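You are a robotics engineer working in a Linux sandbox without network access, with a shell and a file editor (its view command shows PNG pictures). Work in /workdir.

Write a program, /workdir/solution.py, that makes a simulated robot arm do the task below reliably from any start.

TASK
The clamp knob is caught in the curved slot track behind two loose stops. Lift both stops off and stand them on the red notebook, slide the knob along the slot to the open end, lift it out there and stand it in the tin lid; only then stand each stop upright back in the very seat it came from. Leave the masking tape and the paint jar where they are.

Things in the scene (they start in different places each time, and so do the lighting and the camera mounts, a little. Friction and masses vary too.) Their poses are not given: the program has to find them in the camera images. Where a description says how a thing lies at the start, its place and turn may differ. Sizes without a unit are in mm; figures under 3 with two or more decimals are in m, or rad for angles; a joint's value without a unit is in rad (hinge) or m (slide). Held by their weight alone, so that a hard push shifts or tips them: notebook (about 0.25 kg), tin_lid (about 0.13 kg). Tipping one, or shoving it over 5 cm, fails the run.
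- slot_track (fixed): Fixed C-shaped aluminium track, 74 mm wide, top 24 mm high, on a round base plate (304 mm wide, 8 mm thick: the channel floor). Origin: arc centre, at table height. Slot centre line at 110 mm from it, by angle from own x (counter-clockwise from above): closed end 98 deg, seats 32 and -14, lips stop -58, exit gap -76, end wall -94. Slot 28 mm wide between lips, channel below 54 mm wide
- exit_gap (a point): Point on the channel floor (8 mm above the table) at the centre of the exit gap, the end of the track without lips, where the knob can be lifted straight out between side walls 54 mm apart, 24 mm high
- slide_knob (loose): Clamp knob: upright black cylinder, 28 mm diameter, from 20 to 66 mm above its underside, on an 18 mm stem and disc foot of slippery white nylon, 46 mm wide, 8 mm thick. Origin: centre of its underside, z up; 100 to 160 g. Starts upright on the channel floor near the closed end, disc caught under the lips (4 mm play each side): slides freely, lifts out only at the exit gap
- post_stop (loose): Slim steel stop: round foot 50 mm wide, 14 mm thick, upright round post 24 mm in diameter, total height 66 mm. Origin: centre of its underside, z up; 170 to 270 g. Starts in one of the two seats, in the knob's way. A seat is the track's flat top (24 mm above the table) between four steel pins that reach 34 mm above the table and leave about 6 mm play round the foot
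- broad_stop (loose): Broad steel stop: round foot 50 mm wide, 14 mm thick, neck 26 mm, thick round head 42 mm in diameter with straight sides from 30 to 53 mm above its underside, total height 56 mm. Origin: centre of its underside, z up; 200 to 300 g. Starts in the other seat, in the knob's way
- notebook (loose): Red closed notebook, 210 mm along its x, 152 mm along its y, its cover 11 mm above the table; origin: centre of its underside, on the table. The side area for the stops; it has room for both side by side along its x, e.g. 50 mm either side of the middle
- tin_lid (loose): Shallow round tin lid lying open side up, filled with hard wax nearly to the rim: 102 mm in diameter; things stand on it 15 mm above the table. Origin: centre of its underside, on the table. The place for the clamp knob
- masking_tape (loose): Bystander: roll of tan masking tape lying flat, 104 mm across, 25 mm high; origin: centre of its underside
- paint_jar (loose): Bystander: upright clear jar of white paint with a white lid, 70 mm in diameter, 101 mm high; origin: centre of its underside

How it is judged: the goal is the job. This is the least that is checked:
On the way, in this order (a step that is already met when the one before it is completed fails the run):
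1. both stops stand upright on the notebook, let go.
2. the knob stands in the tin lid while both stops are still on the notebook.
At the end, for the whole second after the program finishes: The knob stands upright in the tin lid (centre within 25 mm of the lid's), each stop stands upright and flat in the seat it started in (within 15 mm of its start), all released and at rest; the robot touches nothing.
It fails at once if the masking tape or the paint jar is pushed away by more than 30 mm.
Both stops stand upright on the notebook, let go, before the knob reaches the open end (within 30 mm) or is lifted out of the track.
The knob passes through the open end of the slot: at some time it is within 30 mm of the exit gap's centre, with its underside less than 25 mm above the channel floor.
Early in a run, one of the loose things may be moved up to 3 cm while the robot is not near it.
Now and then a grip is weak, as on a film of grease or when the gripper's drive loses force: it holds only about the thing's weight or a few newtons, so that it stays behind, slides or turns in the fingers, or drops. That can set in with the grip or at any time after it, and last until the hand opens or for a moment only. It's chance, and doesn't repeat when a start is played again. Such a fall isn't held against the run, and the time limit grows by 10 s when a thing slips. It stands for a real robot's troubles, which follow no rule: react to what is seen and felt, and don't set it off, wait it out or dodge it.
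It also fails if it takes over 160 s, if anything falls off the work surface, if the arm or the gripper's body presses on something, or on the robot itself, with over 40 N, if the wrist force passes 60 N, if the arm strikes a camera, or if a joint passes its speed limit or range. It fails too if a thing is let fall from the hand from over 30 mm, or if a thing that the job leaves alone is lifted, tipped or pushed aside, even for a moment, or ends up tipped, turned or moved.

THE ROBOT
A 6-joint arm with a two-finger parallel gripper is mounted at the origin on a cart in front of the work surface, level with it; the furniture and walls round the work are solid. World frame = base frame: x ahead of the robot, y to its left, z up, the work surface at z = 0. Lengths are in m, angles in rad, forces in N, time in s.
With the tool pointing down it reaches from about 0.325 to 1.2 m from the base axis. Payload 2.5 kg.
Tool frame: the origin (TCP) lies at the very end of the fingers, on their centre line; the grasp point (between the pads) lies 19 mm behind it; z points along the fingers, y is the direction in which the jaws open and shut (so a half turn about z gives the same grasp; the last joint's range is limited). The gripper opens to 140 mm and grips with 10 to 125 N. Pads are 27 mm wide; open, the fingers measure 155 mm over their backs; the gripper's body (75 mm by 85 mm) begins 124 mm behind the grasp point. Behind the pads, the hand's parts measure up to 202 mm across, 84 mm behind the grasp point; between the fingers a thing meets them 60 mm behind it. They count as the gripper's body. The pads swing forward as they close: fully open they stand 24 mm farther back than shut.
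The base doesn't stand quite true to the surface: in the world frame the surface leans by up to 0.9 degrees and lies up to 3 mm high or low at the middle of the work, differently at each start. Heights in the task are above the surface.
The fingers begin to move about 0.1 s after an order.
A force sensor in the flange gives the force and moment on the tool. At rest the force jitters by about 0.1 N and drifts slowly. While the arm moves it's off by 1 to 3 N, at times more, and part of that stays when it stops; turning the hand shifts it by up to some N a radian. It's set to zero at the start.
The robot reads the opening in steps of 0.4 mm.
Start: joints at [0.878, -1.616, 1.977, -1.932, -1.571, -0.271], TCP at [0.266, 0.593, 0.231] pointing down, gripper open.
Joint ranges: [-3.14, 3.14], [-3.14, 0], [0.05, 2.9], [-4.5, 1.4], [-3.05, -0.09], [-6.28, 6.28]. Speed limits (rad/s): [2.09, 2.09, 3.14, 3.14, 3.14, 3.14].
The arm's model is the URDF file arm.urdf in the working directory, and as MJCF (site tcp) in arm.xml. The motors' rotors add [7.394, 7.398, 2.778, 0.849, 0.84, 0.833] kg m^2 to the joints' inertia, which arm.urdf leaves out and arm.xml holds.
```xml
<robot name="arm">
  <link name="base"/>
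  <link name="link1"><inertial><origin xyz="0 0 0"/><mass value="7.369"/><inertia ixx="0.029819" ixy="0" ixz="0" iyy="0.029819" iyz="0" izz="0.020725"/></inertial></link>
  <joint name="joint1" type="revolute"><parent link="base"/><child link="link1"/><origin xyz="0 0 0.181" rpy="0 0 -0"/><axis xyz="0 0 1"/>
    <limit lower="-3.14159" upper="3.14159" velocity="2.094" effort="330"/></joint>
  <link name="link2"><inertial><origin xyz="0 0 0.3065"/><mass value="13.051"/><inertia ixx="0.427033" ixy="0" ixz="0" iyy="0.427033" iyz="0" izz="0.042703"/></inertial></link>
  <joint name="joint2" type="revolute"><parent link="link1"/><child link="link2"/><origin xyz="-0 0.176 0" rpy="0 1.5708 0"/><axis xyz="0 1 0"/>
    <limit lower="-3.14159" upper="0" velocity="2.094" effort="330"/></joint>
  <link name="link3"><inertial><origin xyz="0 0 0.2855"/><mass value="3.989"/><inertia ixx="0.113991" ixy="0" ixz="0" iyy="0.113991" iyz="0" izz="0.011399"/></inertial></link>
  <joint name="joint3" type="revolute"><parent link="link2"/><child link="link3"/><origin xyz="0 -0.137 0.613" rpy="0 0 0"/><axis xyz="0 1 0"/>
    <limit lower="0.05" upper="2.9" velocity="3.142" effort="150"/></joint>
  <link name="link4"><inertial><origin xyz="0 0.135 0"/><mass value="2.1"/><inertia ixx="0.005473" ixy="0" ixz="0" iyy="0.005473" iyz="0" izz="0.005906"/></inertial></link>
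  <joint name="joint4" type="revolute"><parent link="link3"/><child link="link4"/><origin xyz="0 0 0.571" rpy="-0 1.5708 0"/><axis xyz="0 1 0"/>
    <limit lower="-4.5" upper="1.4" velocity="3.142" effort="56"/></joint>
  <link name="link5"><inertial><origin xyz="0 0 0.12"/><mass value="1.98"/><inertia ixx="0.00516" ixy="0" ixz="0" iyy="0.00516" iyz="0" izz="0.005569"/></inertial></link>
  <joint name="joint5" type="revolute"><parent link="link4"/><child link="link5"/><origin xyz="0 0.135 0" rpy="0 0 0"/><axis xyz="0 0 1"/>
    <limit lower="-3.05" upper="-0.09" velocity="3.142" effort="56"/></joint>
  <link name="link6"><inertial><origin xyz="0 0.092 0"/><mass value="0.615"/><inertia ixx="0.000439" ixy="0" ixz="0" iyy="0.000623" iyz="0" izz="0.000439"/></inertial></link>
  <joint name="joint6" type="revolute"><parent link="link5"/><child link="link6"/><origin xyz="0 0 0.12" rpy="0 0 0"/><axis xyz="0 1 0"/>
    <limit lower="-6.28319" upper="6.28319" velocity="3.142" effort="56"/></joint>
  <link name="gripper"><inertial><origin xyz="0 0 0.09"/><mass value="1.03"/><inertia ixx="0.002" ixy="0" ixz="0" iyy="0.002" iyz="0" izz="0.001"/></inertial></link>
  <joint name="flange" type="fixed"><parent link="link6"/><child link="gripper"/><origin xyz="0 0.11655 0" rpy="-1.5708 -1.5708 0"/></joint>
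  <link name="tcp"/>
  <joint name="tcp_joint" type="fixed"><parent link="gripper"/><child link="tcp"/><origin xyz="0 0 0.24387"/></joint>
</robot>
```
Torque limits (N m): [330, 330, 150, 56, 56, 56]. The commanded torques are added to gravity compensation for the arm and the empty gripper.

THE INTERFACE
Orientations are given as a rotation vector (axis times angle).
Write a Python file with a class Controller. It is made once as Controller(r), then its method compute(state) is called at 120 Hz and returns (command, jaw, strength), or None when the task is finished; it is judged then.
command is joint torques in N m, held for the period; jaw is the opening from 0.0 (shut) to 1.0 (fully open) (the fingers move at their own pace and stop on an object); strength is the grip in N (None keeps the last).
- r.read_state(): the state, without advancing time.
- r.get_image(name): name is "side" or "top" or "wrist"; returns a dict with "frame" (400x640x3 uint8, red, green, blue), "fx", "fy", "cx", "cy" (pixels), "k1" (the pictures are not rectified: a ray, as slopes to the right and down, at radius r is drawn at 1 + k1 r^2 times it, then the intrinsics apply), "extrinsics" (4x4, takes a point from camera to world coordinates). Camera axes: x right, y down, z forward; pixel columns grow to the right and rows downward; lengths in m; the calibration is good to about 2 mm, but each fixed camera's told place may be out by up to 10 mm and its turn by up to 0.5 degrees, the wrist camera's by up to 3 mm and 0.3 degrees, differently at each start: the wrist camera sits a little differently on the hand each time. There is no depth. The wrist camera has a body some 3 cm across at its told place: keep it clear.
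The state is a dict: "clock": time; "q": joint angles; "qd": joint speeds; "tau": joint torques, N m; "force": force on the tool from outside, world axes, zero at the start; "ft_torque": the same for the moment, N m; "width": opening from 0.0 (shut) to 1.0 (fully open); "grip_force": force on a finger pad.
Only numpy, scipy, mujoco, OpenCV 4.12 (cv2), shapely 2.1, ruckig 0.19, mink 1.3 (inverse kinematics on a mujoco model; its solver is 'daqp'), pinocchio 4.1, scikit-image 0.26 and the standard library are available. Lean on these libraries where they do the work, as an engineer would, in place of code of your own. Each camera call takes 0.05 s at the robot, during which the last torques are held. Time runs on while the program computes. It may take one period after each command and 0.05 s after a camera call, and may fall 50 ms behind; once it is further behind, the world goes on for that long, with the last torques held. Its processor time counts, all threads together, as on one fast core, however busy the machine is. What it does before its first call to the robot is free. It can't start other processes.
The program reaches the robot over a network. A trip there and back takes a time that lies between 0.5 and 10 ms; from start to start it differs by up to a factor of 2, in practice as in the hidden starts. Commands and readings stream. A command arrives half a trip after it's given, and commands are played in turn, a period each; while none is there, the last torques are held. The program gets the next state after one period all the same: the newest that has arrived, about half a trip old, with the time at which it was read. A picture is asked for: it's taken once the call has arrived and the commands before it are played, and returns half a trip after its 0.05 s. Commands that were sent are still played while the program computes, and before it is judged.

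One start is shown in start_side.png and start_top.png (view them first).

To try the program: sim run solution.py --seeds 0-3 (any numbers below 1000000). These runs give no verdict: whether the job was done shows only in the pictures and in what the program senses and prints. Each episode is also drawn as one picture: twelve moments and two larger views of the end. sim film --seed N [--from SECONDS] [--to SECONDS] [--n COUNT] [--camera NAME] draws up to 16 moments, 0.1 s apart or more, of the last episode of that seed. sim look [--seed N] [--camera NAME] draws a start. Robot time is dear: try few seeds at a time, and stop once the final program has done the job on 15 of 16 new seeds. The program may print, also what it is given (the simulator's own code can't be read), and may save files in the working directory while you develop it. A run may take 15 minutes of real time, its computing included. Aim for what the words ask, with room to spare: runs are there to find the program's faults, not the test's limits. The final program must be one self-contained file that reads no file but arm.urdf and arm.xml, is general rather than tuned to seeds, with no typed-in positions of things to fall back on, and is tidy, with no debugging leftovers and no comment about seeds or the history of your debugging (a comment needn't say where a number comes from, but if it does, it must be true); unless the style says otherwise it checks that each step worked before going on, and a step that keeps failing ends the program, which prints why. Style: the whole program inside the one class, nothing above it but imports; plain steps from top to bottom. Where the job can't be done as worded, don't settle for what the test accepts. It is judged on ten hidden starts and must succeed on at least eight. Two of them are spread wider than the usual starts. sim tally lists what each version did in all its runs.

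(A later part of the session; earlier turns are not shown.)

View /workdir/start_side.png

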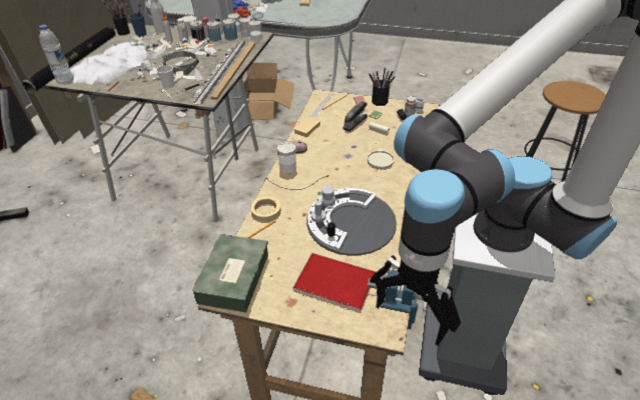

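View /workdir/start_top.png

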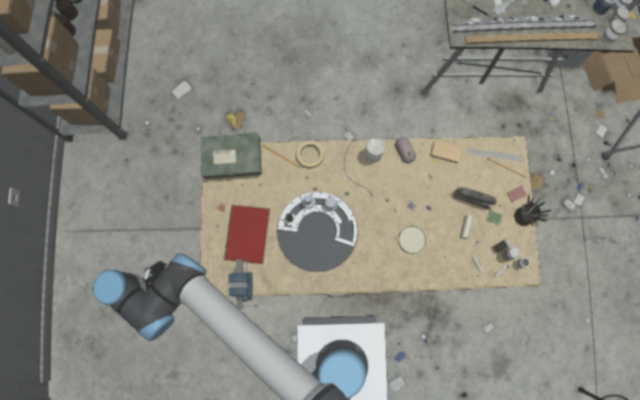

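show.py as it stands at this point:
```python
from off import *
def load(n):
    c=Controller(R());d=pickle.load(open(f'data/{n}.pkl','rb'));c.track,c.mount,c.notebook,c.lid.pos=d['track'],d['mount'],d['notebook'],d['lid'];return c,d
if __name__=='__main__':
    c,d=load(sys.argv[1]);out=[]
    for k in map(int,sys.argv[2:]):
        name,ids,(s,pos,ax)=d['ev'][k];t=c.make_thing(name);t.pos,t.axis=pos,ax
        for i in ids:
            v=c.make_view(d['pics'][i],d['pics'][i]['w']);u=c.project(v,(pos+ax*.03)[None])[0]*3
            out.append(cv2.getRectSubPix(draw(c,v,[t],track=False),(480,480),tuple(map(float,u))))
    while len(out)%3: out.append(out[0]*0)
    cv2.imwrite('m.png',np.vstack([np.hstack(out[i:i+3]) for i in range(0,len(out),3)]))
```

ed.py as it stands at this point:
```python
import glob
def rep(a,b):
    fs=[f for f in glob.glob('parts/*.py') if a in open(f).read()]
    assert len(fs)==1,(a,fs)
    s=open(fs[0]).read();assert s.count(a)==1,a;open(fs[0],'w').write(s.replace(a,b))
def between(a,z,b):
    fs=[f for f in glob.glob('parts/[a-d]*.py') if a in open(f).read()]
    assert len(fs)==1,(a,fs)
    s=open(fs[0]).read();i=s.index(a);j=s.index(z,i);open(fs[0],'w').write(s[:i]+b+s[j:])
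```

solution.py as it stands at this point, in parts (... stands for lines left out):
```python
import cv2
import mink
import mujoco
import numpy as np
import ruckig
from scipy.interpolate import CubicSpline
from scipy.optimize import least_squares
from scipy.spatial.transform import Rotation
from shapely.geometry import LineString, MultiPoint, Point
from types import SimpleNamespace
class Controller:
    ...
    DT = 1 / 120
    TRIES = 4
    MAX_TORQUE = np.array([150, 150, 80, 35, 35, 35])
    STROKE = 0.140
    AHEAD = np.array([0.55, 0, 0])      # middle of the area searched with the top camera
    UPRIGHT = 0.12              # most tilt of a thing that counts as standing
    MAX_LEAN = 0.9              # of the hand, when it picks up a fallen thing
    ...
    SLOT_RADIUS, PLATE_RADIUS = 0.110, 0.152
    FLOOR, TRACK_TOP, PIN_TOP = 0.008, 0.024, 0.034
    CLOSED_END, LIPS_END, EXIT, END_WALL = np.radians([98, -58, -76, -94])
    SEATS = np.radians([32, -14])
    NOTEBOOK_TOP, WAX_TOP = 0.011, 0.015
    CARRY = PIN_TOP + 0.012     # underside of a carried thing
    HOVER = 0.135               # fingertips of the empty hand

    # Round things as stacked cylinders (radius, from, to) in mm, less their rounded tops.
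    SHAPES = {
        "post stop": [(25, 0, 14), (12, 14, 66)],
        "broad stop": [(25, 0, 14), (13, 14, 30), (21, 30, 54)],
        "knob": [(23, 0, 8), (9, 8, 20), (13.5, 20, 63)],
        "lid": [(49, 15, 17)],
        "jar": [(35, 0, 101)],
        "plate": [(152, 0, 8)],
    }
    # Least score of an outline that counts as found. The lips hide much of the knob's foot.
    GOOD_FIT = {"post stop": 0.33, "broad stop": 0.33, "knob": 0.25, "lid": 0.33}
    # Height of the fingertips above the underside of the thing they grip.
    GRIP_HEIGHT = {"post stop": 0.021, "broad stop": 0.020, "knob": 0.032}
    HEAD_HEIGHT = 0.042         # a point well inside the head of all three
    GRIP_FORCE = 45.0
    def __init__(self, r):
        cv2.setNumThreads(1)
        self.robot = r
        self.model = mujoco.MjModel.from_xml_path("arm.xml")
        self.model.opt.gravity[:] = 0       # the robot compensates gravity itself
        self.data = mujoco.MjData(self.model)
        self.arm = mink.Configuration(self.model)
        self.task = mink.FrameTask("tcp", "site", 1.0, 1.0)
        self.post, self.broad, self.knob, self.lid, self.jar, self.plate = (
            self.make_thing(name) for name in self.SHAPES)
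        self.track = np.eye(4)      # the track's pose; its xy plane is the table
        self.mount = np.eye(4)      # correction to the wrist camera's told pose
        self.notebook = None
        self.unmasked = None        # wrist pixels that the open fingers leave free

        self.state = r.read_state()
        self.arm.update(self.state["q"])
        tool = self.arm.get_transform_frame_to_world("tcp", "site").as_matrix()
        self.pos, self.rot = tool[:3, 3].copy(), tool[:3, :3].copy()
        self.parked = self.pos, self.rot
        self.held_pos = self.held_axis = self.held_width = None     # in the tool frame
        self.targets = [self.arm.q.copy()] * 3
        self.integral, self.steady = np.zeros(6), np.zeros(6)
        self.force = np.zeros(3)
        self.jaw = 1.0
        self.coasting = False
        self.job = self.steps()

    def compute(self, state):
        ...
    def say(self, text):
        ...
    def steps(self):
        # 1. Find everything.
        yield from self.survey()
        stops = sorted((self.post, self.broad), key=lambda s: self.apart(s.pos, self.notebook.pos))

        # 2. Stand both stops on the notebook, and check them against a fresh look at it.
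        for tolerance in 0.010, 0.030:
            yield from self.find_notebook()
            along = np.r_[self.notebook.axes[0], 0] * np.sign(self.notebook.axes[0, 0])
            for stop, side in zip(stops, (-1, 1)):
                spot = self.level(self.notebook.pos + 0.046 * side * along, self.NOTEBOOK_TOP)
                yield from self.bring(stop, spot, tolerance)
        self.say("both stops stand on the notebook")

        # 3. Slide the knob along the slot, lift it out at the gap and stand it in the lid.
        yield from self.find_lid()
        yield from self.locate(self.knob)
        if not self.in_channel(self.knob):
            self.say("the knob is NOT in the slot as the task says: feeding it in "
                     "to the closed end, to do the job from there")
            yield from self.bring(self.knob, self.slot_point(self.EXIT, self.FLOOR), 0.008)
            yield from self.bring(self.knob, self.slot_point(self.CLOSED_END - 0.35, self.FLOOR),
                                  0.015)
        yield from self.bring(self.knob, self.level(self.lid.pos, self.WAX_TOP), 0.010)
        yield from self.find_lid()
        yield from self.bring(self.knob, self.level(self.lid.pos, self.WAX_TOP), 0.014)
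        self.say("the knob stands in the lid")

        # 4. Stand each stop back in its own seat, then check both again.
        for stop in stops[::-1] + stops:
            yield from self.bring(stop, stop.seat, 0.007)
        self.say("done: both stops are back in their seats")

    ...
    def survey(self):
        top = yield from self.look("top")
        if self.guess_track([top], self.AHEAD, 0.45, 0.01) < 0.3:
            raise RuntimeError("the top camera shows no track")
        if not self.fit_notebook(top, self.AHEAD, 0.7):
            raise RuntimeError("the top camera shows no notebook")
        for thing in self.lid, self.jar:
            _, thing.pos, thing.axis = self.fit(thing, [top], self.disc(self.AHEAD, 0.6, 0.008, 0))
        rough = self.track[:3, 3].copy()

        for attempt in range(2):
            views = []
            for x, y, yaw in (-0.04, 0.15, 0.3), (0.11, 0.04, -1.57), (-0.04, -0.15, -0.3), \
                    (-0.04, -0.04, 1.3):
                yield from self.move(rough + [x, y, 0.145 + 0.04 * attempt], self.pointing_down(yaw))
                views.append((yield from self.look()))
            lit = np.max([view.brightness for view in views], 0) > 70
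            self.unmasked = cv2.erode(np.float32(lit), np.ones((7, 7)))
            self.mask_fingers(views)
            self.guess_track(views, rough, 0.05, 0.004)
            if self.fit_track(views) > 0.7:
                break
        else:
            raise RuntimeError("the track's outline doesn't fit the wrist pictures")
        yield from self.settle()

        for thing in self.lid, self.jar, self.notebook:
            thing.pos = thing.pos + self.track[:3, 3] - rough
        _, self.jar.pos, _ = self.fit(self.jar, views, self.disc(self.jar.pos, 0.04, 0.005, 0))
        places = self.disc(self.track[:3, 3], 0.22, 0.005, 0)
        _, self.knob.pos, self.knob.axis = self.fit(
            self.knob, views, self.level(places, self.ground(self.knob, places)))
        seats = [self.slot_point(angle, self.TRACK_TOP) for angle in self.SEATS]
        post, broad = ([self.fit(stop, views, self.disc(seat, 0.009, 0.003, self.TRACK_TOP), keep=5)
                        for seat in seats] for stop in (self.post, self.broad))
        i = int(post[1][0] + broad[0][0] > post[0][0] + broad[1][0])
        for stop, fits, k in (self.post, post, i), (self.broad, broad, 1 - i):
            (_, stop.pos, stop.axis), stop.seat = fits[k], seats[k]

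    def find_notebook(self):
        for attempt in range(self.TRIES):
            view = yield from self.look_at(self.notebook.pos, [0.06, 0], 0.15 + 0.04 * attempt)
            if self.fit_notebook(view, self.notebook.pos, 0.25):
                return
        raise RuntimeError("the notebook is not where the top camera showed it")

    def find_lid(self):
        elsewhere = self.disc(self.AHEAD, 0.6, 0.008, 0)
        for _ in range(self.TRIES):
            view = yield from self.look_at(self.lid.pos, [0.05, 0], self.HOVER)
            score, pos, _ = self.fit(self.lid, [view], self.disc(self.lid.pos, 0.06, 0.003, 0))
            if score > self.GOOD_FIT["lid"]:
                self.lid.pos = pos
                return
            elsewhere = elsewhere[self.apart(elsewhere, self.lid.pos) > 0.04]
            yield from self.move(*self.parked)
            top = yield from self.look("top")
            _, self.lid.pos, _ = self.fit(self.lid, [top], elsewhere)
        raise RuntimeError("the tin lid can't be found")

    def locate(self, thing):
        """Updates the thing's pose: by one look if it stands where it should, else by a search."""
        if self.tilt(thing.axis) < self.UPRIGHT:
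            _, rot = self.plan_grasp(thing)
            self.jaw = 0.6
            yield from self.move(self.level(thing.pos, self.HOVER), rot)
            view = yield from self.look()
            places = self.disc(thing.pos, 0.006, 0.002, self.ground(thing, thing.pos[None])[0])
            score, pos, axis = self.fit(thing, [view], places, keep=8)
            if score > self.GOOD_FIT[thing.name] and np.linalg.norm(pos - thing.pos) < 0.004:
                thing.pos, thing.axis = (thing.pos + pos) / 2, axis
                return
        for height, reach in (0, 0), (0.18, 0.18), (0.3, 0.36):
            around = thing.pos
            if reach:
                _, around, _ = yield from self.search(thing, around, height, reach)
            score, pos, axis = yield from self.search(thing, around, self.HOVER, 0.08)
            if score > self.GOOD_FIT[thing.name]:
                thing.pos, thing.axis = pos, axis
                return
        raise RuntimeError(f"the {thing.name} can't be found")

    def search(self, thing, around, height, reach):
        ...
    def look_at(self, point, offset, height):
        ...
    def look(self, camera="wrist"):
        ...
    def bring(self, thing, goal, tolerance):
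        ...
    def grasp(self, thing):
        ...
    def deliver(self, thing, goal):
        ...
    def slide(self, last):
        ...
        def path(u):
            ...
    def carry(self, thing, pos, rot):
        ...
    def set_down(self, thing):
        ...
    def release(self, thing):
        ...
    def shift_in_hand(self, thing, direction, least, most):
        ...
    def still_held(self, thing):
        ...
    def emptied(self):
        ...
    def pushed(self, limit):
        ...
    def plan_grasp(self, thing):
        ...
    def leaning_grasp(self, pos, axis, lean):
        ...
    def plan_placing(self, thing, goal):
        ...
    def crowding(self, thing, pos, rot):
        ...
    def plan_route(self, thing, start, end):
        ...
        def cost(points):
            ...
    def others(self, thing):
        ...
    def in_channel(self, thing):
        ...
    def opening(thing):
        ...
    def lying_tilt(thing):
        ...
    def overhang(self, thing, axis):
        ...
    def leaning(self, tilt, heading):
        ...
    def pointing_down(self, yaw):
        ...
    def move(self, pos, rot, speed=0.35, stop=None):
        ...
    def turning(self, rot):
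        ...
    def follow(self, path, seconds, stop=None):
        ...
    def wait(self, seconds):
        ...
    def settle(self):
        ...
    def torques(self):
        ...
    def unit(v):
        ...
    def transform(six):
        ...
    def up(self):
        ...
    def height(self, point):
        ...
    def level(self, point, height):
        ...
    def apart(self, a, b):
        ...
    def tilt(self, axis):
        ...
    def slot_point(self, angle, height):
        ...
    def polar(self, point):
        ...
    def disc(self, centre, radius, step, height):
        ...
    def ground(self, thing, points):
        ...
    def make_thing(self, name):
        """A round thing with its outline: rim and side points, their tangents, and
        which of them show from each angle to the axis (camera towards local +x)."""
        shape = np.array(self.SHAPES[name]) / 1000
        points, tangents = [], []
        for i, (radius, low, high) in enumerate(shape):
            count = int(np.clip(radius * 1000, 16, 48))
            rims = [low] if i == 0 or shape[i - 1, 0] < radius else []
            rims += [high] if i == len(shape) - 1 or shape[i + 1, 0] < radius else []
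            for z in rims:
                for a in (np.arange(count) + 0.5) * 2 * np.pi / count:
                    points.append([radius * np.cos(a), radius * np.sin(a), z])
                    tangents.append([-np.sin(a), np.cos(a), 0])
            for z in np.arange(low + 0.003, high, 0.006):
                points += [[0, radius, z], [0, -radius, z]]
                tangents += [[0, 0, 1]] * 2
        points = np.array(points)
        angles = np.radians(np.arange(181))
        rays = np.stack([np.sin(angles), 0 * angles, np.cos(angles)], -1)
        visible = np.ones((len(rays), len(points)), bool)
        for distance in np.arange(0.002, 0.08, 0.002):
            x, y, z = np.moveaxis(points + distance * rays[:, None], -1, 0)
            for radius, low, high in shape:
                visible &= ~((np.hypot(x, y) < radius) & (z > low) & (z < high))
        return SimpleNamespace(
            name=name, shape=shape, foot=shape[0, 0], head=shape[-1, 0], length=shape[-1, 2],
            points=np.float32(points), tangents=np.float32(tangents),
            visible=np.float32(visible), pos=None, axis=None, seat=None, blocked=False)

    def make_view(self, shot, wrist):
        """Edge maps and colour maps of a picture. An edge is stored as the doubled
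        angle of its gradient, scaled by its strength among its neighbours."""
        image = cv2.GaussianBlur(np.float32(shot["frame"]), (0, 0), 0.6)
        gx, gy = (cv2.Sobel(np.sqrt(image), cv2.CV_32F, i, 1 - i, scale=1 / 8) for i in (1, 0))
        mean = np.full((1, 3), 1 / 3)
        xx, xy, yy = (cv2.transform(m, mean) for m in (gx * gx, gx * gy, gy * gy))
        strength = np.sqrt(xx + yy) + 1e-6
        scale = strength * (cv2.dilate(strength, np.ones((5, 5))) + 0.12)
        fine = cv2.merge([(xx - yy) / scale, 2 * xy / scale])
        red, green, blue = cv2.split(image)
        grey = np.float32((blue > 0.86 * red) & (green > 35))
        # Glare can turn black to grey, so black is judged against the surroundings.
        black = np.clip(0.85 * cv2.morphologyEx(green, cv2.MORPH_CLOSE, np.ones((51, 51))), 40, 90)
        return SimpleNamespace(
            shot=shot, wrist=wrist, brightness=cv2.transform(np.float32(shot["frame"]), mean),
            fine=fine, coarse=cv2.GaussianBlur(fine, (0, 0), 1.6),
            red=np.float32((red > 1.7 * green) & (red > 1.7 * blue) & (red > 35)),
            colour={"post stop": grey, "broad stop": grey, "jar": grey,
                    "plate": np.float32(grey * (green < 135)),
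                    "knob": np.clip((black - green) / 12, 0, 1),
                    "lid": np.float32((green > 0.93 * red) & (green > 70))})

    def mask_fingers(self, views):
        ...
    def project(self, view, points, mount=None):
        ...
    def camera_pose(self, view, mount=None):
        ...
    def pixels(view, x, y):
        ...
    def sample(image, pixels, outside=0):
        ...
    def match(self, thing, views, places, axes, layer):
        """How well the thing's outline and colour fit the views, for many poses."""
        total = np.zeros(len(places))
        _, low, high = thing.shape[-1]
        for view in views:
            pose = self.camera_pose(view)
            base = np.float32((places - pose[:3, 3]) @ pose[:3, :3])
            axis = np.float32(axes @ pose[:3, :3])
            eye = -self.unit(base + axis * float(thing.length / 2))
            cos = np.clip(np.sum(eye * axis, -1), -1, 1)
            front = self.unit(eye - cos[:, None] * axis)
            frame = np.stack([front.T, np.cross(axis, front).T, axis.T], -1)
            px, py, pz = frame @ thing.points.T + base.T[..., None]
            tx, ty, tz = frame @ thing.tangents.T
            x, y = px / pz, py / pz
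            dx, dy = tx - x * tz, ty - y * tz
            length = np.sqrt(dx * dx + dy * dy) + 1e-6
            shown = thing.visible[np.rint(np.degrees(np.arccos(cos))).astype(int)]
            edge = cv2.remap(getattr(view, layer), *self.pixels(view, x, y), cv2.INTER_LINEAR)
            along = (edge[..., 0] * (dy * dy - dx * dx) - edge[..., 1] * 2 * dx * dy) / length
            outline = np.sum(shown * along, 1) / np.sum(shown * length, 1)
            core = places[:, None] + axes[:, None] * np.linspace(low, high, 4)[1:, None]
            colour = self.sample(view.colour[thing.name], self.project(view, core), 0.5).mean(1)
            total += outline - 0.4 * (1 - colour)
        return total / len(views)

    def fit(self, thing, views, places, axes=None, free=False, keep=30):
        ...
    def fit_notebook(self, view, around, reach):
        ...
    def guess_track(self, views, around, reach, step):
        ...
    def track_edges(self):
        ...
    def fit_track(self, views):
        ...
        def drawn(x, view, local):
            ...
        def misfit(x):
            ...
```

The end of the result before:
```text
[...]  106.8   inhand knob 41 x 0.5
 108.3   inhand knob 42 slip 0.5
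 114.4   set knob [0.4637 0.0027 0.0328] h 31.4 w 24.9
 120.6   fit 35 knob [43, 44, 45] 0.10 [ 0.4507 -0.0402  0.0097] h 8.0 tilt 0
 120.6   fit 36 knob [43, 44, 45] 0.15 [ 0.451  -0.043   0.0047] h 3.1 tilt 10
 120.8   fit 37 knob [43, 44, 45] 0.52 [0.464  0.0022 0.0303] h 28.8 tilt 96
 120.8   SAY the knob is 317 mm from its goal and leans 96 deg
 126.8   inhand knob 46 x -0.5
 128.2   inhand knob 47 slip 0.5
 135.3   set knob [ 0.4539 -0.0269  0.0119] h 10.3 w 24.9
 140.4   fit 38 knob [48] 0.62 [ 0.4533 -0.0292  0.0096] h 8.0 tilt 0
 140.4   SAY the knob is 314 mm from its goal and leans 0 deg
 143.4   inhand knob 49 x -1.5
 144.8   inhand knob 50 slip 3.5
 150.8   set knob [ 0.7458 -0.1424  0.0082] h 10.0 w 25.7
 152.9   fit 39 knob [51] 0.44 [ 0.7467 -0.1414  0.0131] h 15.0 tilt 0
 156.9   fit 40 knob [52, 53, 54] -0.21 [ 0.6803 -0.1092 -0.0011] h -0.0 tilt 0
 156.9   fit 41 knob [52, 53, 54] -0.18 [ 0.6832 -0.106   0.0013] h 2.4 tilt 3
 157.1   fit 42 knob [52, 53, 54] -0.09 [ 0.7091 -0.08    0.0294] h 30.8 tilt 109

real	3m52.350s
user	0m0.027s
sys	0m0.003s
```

```bash
cd /workdir; for r in r26597 r87062 r80544; do echo $r; grep -E "lid|knob" data/$r.txt | head -27; done;  grep -E "lid|knob|set|inhand" data/r76205.txt; python -c "
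from show import *
out=[]
for n in 'r26597 r87062 r80544'.split():
    c,d=load(n);row=[]
    for name,ids,(s,p,a) in [e for e in d['ev'] if e[0]=='lid'][1:3]:
        c.lid.pos,c.lid.axis=p,a;row.append(draw(c,c.make_view(d['pics'][ids[0]],True),[c.lid],2,False)[100:500,340:940])
    out.append(np.hstack(row))
cv2.imwrite('m.png',np.vstack(out))"
```

View /workdir/m.png

```text
r26597
   0.2   fit 1 lid [0] 0.45 [0.5232 0.3237 0.    ] h 0.0 tilt 0
   8.2   fit 5 knob [1, 2, 3, 4] 0.31 [0.5081 0.0778 0.009 ] h 8.1 tilt 0
  44.7   fit 16 lid [17] 0.54 [0.5287 0.3095 0.0007] h -0.1 tilt 0
  46.0   fit 17 knob [18] 0.35 [0.5073 0.0775 0.009 ] h 8.0 tilt 0
  46.5   fit 18 knob [19] 0.34 [0.507  0.0774 0.009 ] h 8.0 tilt 0
  49.5   inhand knob 20 x 0.0
  55.6   inhand knob 21 slip 2.0
  57.0   inhand knob 22 slip 2.5
  63.1   set knob [0.5289 0.3095 0.015 ] h 14.2 w 25.7
  65.0   fit 19 knob [23] 0.49 [0.5285 0.3096 0.0158] h 15.0 tilt 0
  65.9   fit 20 lid [24] 0.22 [0.5086 0.3298 0.001 ] h 0.0 tilt 0
  67.7   fit 21 lid [25] 0.34 [-0.0006  0.0262  0.007 ] h 0.1 tilt 0
  70.5   fit 22 lid [26] -0.20 [-0.0006 -0.0338  0.0069] h 0.0 tilt 0
  73.3   fit 23 lid [27] 0.39 [0.2941 0.3816 0.0035] h -0.0 tilt 0
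  74.8   fit 24 lid [28] 0.24 [0.2493 0.35   0.0041] h 0.0 tilt 0
  76.3   fit 25 lid [29] 0.34 [ 0.7496 -0.1122 -0.0019] h -0.0 tilt 0
  79.4   fit 26 lid [30] 0.33 [ 0.7457 -0.1424 -0.0019] h -0.0 tilt 0
  81.4   fit 27 knob [31] 0.59 [0.5253 0.3099 0.0008] h -0.0 tilt 0
  84.6   fit 28 knob [32, 33, 34] 0.34 [0.5279 0.3142 0.0007] h -0.1 tilt 0
  84.6   fit 29 knob [32, 33, 34] 0.49 [0.5284 0.312  0.013 ] h 12.2 tilt 3
  84.9   fit 30 knob [32, 33, 34] 0.49 [0.5295 0.312  0.0141] h 13.3 tilt 2
  88.6   inhand knob 35 x -1.0
  89.9   inhand knob 36 slip 2.5
  95.5   set knob [ 0.7461 -0.1424  0.0297] h 31.6 w 25.7
  97.7   fit 31 knob [37] -0.28 [ 0.7421 -0.1443  0.0132] h 15.0 tilt 0
 101.6   fit 32 knob [38, 39, 40] 0.10 [ 0.755  -0.2077 -0.002 ] h -0.0 tilt 0
 101.6   fit 33 knob [38, 39, 40] 0.18 [ 0.7584 -0.2148 -0.0051] h -3.1 tilt 14
r87062
   0.2   fit 1 lid [0] 0.47 [0.8017 0.1034 0.    ] h 0.0 tilt 0
   7.9   fit 5 knob [1, 2, 3, 4] 0.36 [0.5254 0.1864 0.0078] h 8.0 tilt 0
  41.2   fit 16 lid [17] 0.08 [ 0.7996  0.0871 -0.0001] h 0.1 tilt 0
  43.9   fit 17 lid [18] 0.39 [ 0.0187  0.0192 -0.0041] h -0.0 tilt 0
  46.7   fit 18 lid [19] -0.20 [ 0.0187 -0.0408 -0.0047] h 0.0 tilt 0
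  49.5   fit 19 lid [20] 0.42 [ 0.5176 -0.2639 -0.0053] h -0.1 tilt 0
  52.8   fit 20 lid [21] 0.56 [ 0.5067 -0.2737 -0.0053] h 0.0 tilt 0
  54.8   fit 21 knob [22] 0.35 [0.5248 0.1866 0.0078] h 8.0 tilt 0
  55.2   fit 22 knob [23] 0.36 [0.5253 0.1869 0.0078] h 8.0 tilt 0
  58.2   inhand knob 24 x -0.5
  64.3   inhand knob 25 slip 2.0
  65.7   inhand knob 26 slip 3.5
  70.4   set knob [ 0.5067 -0.2739  0.0095] h 14.8 w 25.7
  72.4   fit 23 knob [27] 0.57 [ 0.5064 -0.2739  0.0097] h 15.0 tilt 0
  73.3   fit 24 lid [28] 0.16 [ 0.4793 -0.2779 -0.0056] h -0.1 tilt 0
  76.6   fit 25 lid [29] 0.48 [ 0.8005  0.0959 -0.0002] h -0.1 tilt 0
  79.3   fit 26 lid [30] 0.04 [ 0.8545  0.0649 -0.0001] h 0.1 tilt 0
  82.0   fit 27 lid [31] 0.39 [ 0.0186  0.0192 -0.0041] h -0.0 tilt 0
  84.8   fit 28 lid [32] -0.20 [ 0.0186 -0.0408 -0.0047] h 0.0 tilt 0
  87.6   fit 29 lid [33] 0.35 [ 0.5197 -0.0334 -0.0025] h 0.1 tilt 0
  90.2   fit 30 lid [34] 0.20 [ 0.5263 -0.0184 -0.0024] h -0.0 tilt 0
  92.9   fit 31 lid [35] 0.37 [ 0.7929 -0.1115 -0.0024] h -0.0 tilt 0
  92.9   SAY giving up: the tin lid can't be found
r80544
   0.2   fit 1 lid [0] 0.52 [ 0.4795 -0.32    0.    ] h 0.0 tilt 0
   8.0   fit 5 knob [1, 2, 3, 4] 0.40 [0.5127 0.1546 0.0089] h 7.9 tilt 0
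  43.8   fit 16 lid [17] 0.55 [ 0.4906 -0.3226  0.0022] h -0.1 tilt 0
  45.9   fit 17 knob [18] 0.38 [0.5119 0.155  0.009 ] h 8.0 tilt 0
  46.3   fit 18 knob [19] 0.39 [0.5119 0.1549 0.009 ] h 8.0 tilt 0
  49.3   inhand knob 20 x -0.5
  55.5   inhand knob 21 slip 2.0
  56.8   inhand knob 22 slip 2.5
  61.6   set knob [ 0.4907 -0.3225  0.017 ] h 14.7 w 25.7
  63.7   fit 19 knob [23] 0.43 [ 0.4909 -0.3228  0.0173] h 15.0 tilt 0
  64.6   fit 20 lid [24] 0.14 [ 0.5065 -0.314   0.0022] h 0.0 tilt 0
  68.0   fit 21 lid [25] 0.51 [ 0.7717  0.0957 -0.0007] h 0.0 tilt 0
  70.7   fit 22 lid [26] 0.10 [ 0.8034  0.1404 -0.001 ] h 0.0 tilt 0
  73.3   fit 23 lid [27] 0.38 [0.0008 0.0094 0.0049] h 0.0 tilt 0
  76.4   fit 24 lid [28] -0.20 [ 0.0008 -0.0506  0.0051] h 0.0 tilt 0
  79.4   fit 25 lid [29] 0.41 [ 0.7791 -0.0853 -0.0003] h 0.0 tilt 0
  82.5   fit 26 lid [30] 0.37 [ 0.7727 -0.0825 -0.0003] h -0.0 tilt 0
  84.2   fit 27 knob [31] 0.55 [ 0.4874 -0.3227  0.0023] h 0.0 tilt 0
  87.4   fit 28 knob [32, 33, 34] 0.38 [ 0.4912 -0.3231  0.0023] h 0.0 tilt 0
  87.4   fit 29 knob [32, 33, 34] 0.51 [ 0.4896 -0.323   0.0153] h 13.1 tilt 2
  87.6   fit 30 knob [32, 33, 34] 0.51 [ 0.4897 -0.3228  0.016 ] h 13.8 tilt 2
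  91.3   inhand knob 35 x 0.0
  92.6   inhand knob 36 slip -0.5
  99.0   set knob [ 0.7728 -0.0824  0.0097] h 10.0 w 25.7
 103.5   fit 31 knob [37] 0.40 [ 0.768  -0.0792  0.0147] h 15.0 tilt 0
 106.6   fit 32 knob [38, 39, 40] -0.13 [ 0.8016 -0.0216 -0.0006] h -0.0 tilt 0
 106.6   fit 33 knob [38, 39, 40] -0.03 [ 0.8074 -0.0197 -0.0087] h -8.1 tilt 7
   0.2   fit 1 lid [0] 0.53 [0.4569 0.3593 0.    ] h 0.0 tilt 0
   8.1   fit 5 knob [1, 2, 3, 4] 0.20 [0.5449 0.1675 0.0063] h 8.0 tilt 0
  14.3   inhand post stop 7 x -0.5
  15.4   inhand post stop 8 slip 1.0
  20.6   set post stop [ 0.5182 -0.2131  0.007 ] h 10.5 w 22.3
  27.4   inhand broad stop 11 x -0.5
  28.5   inhand broad stop 12 slip 1.0
  34.3   set broad stop [ 0.6073 -0.2359  0.0082] h 10.6 w 39.4
  41.9   fit 16 lid [17] 0.56 [ 0.4587  0.3727 -0.0021] h -0.1 tilt 0
  43.3   fit 17 knob [18] 0.37 [0.5447 0.1692 0.0064] h 8.0 tilt 0
  43.8   fit 18 knob [19] 0.37 [0.5446 0.169  0.0064] h 8.0 tilt 0
  46.8   inhand knob 20 x -1.0
  53.0   inhand knob 21 slip 3.5
  54.3   inhand knob 22 slip 3.0
  60.5   set knob [0.4585 0.3726 0.0124] h 14.5 w 25.7
  62.6   fit 19 knob [23] 0.57 [0.4598 0.3729 0.0129] h 15.0 tilt 0
  63.5   fit 20 lid [24] 0.33 [ 0.4335  0.3638 -0.0024] h 0.1 tilt 0
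  64.4   fit 21 knob [25] 0.57 [0.4596 0.3729 0.0129] h 15.0 tilt 0
  67.3   inhand knob 26 x 0.5
  68.6   inhand knob 27 slip 0.5
  71.6   set knob [0.4333 0.3638 0.0122] h 14.7 w 25.7
  73.7   fit 22 knob [28] 0.57 [0.4331 0.3642 0.0125] h 15.0 tilt 0
  73.7   SAY the knob stands in the lid
  79.1   inhand broad stop 30 x 0.0
  80.4   inhand broad stop 31 slip 0.5
  85.7   set broad stop [0.6267 0.1308 0.0237] h 24.3 w 39.4
  92.4   inhand post stop 34 x 0.0
  93.7   inhand post stop 35 slip -0.5
  98.4   set post stop [0.6535 0.0491 0.0236] h 24.2 w 22.3
```

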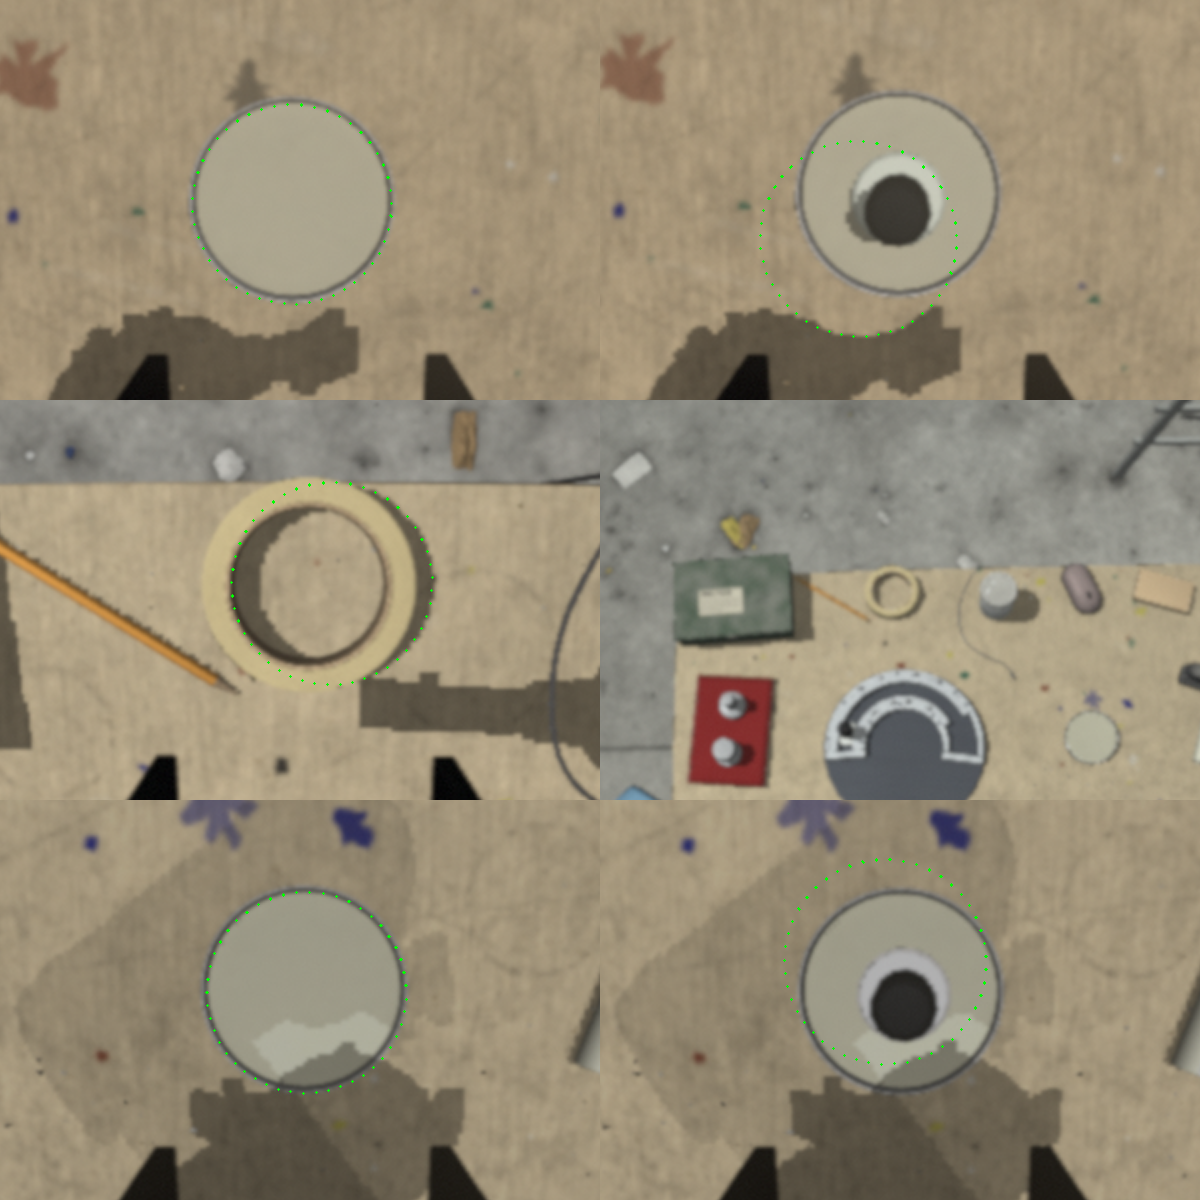

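```bash
cd /workdir; python - <<'E'
from ed import *
rep('''        grey = np.float32((blue > 0.86 * red) & (green > 35))
''','''        # The light's tint varies, so hues are judged against the bench's wood.
        hue = (green + blue) / (red + 1)
        wood = np.median(np.r_[hue[(hue > 1.3) & (hue < 1.82) & (green > 70)][::7], 1.65])
        grey = np.float32((hue > wood + 0.14) & (green > 35))
''')
rep('np.float32((green > 0.93 * red) & (green > 70))','np.float32(np.clip((hue - wood - 0.04) / 0.06, 0, 1) * (green > 60))')
rep('''        _, low, high = thing.shape[-1]
''','')
rep('''            core = places[:, None] + axes[:, None] * np.linspace(low, high, 4)[1:, None]
            colour = self.sample(view.colour[thing.name], self.project(view, core), 0.5).mean(1)
''','''            px, py, pz = frame @ thing.core.T + base.T[..., None]
            core = np.stack(self.pixels(view, px / pz, py / pz), -1)
            colour = self.sample(view.colour[thing.name], core, 0.5).mean(1)
''')
rep('''        return SimpleNamespace(
            name=name''','''        # Colour is read inside the head, or, if things can stand on it, in a ring on top.
        radius, low, high = shape[-1]
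        core = [[0, 0, z] for z in np.linspace(low, high, 4)[1:]] if high > radius else [
            [0.7 * radius * np.cos(a), 0.7 * radius * np.sin(a), high]
            for a in np.arange(10) * np.pi / 5]
        return SimpleNamespace(
            name=name''')
rep("tangents=np.float32(tangents),","tangents=np.float32(tangents), core=np.float32(core),")
rep('"lid": [(49, 15, 17)]','"lid": [(48.5, 15, 17)]')
rep('''        for thing in self.lid, self.jar:
            _, thing.pos, thing.axis = self.fit(thing, [top], self.disc(self.AHEAD, 0.6, 0.008, 0))
        rough = self.track[:3, 3].copy()
''','''        rough = self.track[:3, 3].copy()
        free = self.disc(self.AHEAD, 0.6, 0.008, 0)
        free = free[(free[:, 0] > 0.25) & (self.apart(free, rough) > self.PLATE_RADIUS + 0.03)]
        _, self.jar.pos, _ = self.fit(self.jar, [top], free)
        guesses = [self.jar.pos]
        for _ in range(self.TRIES):
            free = free[self.apart(free, guesses[-1]) > 0.08]
            guesses.append(self.fit(self.lid, [top], free)[1])
''')
rep('''        for thing in self.lid, self.jar, self.notebook:
            thing.pos = thing.pos + self.track[:3, 3] - rough
''','''        shift = self.track[:3, 3] - rough
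        self.notebook.pos = self.notebook.pos + shift
        self.jar.pos, *self.lid_guesses = guesses + shift
        self.lid.pos = self.lid_guesses[0]
''')
between("    def find_lid","    def locate",'''    def find_lid(self, guesses):
        for guess in guesses:
            view = yield from self.look_at(guess, [0.05, 0], self.HOVER)
            places = self.disc(guess, 0.06, 0.003, 0)
            score, pos, _ = self.fit(self.lid, [view], places[self.apart(places, self.jar.pos) > 0.07])
            if score > self.GOOD_FIT["lid"]:
                self.lid.pos = pos
                return
        raise RuntimeError("the tin lid can't be found")

''')
rep('''find_lid()
        yield from self.locate''','''find_lid(self.lid_guesses)
        yield from self.locate''')
rep('''        yield from self.bring(self.knob, self.level(self.lid.pos, self.WAX_TOP), 0.010)
        yield from self.find_lid()
        yield from self.bring(self.knob, self.level(self.lid.pos, self.WAX_TOP), 0.014)
''','''        yield from self.bring(self.knob, self.level(self.lid.pos, self.WAX_TOP), 0.012)
        yield from self.find_lid([self.lid.pos, self.lid.pos + [0, 0.03, 0]])
        yield from self.bring(self.knob, self.level(self.lid.pos, self.WAX_TOP), 0.015)
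''')
rep("        self.parked = self.pos, self.rot\n","")
rep("        self.notebook = None\n","        self.notebook, self.lid_guesses = None, []\n")
E
cat > off4.py <<'E'
from show import *
_,d=load('r26597');out=[];c=Controller(R())
for i in list(range(2,7))+list(range(9,33))+[0]:
    sh=dict(d['pics'][0]);sh['frame']=cv2.imread(f'pics/look_{i}.png' if i else 'start_top.png')[...,::-1];c.track=np.eye(4)
    top=c.make_view(sh,False);g=c.guess_track([top],c.AHEAD,.45,.01);nb=c.fit_notebook(top,c.AHEAD,.7)
    free=c.disc(c.AHEAD,.6,.008,0);free=free[(free[:,0]>.25)&(c.apart(free,c.track[:3,3])>.182)]
    sj,c.jar.pos,c.jar.axis=c.fit(c.jar,[top],free);free=free[c.apart(free,c.jar.pos)>.08];sj2=c.fit(c.jar,[top],free)[0]
    s,c.lid.pos,c.lid.axis=c.fit(c.lid,[top],free);s2=c.fit(c.lid,[top],free[c.apart(free,c.lid.pos)>.08])[0]
    print(i,nb,np.round([g,sj,sj2,s,s2],2));out.append(cv2.resize(draw(c,top,[c.lid,c.jar],2)[240:600,380:980],None,fx=.6,fy=.6,interpolation=cv2.INTER_AREA))
cv2.imwrite('m.png',np.vstack([np.hstack(out[i:i+5]) for i in range(0,30,5)]))
for n in 'r26597 r87062 r80544 r76205'.split():
    c,d=load(n)
    print([(ids[0],round(float(c.fit(c.lid,[c.make_view(d['pics'][ids[0]],True)],c.disc(p,.06,.003,0))[0]),2)) for name,ids,(s,p,a) in d['ev'] if name=='lid' and d['pics'][ids[0]]['w']])
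E
python off4.py
```

View /workdir/m.png

```text
2 True [0.53 0.42 0.32 0.48 0.39]
3 True [0.56 0.5  0.33 0.44 0.32]
4 True [0.53 0.54 0.32 0.52 0.36]
5 True [0.59 0.53 0.33 0.53 0.37]
6 True [0.48 0.49 0.35 0.52 0.32]
9 True [0.65 0.42 0.32 0.44 0.35]
10 True [0.54 0.41 0.35 0.49 0.39]
11 True [0.65 0.55 0.33 0.55 0.34]
12 True [0.55 0.5  0.3  0.5  0.38]
13 True [0.53 0.47 0.34 0.55 0.36]
14 True [0.53 0.49 0.27 0.48 0.33]
15 True [0.63 0.39 0.3  0.49 0.35]
16 True [0.44 0.51 0.31 0.49 0.39]
17 True [0.55 0.5  0.32 0.57 0.36]
18 True [0.54 0.52 0.28 0.36 0.3 ]
19 True [0.49 0.46 0.32 0.57 0.38]
20 True [0.54 0.47 0.34 0.54 0.39]
21 True [0.66 0.44 0.32 0.51 0.34]
22 True [0.5  0.49 0.29 0.45 0.36]
23 True [0.51 0.48 0.31 0.39 0.35]
24 True [0.51 0.44 0.32 0.49 0.35]
25 True [0.51 0.42 0.31 0.48 0.35]
26 True [0.43 0.52 0.33 0.47 0.36]
27 True [0.61 0.49 0.35 0.54 0.35]
28 True [0.59 0.46 0.31 0.53 0.35]
29 True [0.57 0.47 0.33 0.51 0.37]
30 True [0.52 0.5  0.3  0.4  0.37]
31 True [0.49 0.39 0.33 0.51 0.36]
32 True [0.64 0.47 0.34 0.54 0.4 ]
0 True [0.49 0.39 0.32 0.54 0.36]
[(17, 0.59), (24, 0.59), (26, -0.2), (28, 0.25), (30, 0.32)]
[(17, 0.03), (19, -0.2), (21, 0.6), (28, 0.57), (30, 0.16), (32, -0.2), (34, 0.21)]
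[(17, 0.6), (24, 0.59), (26, -0.03), (28, -0.2), (30, 0.39)]
[(17, 0.55), (24, 0.55)]
```

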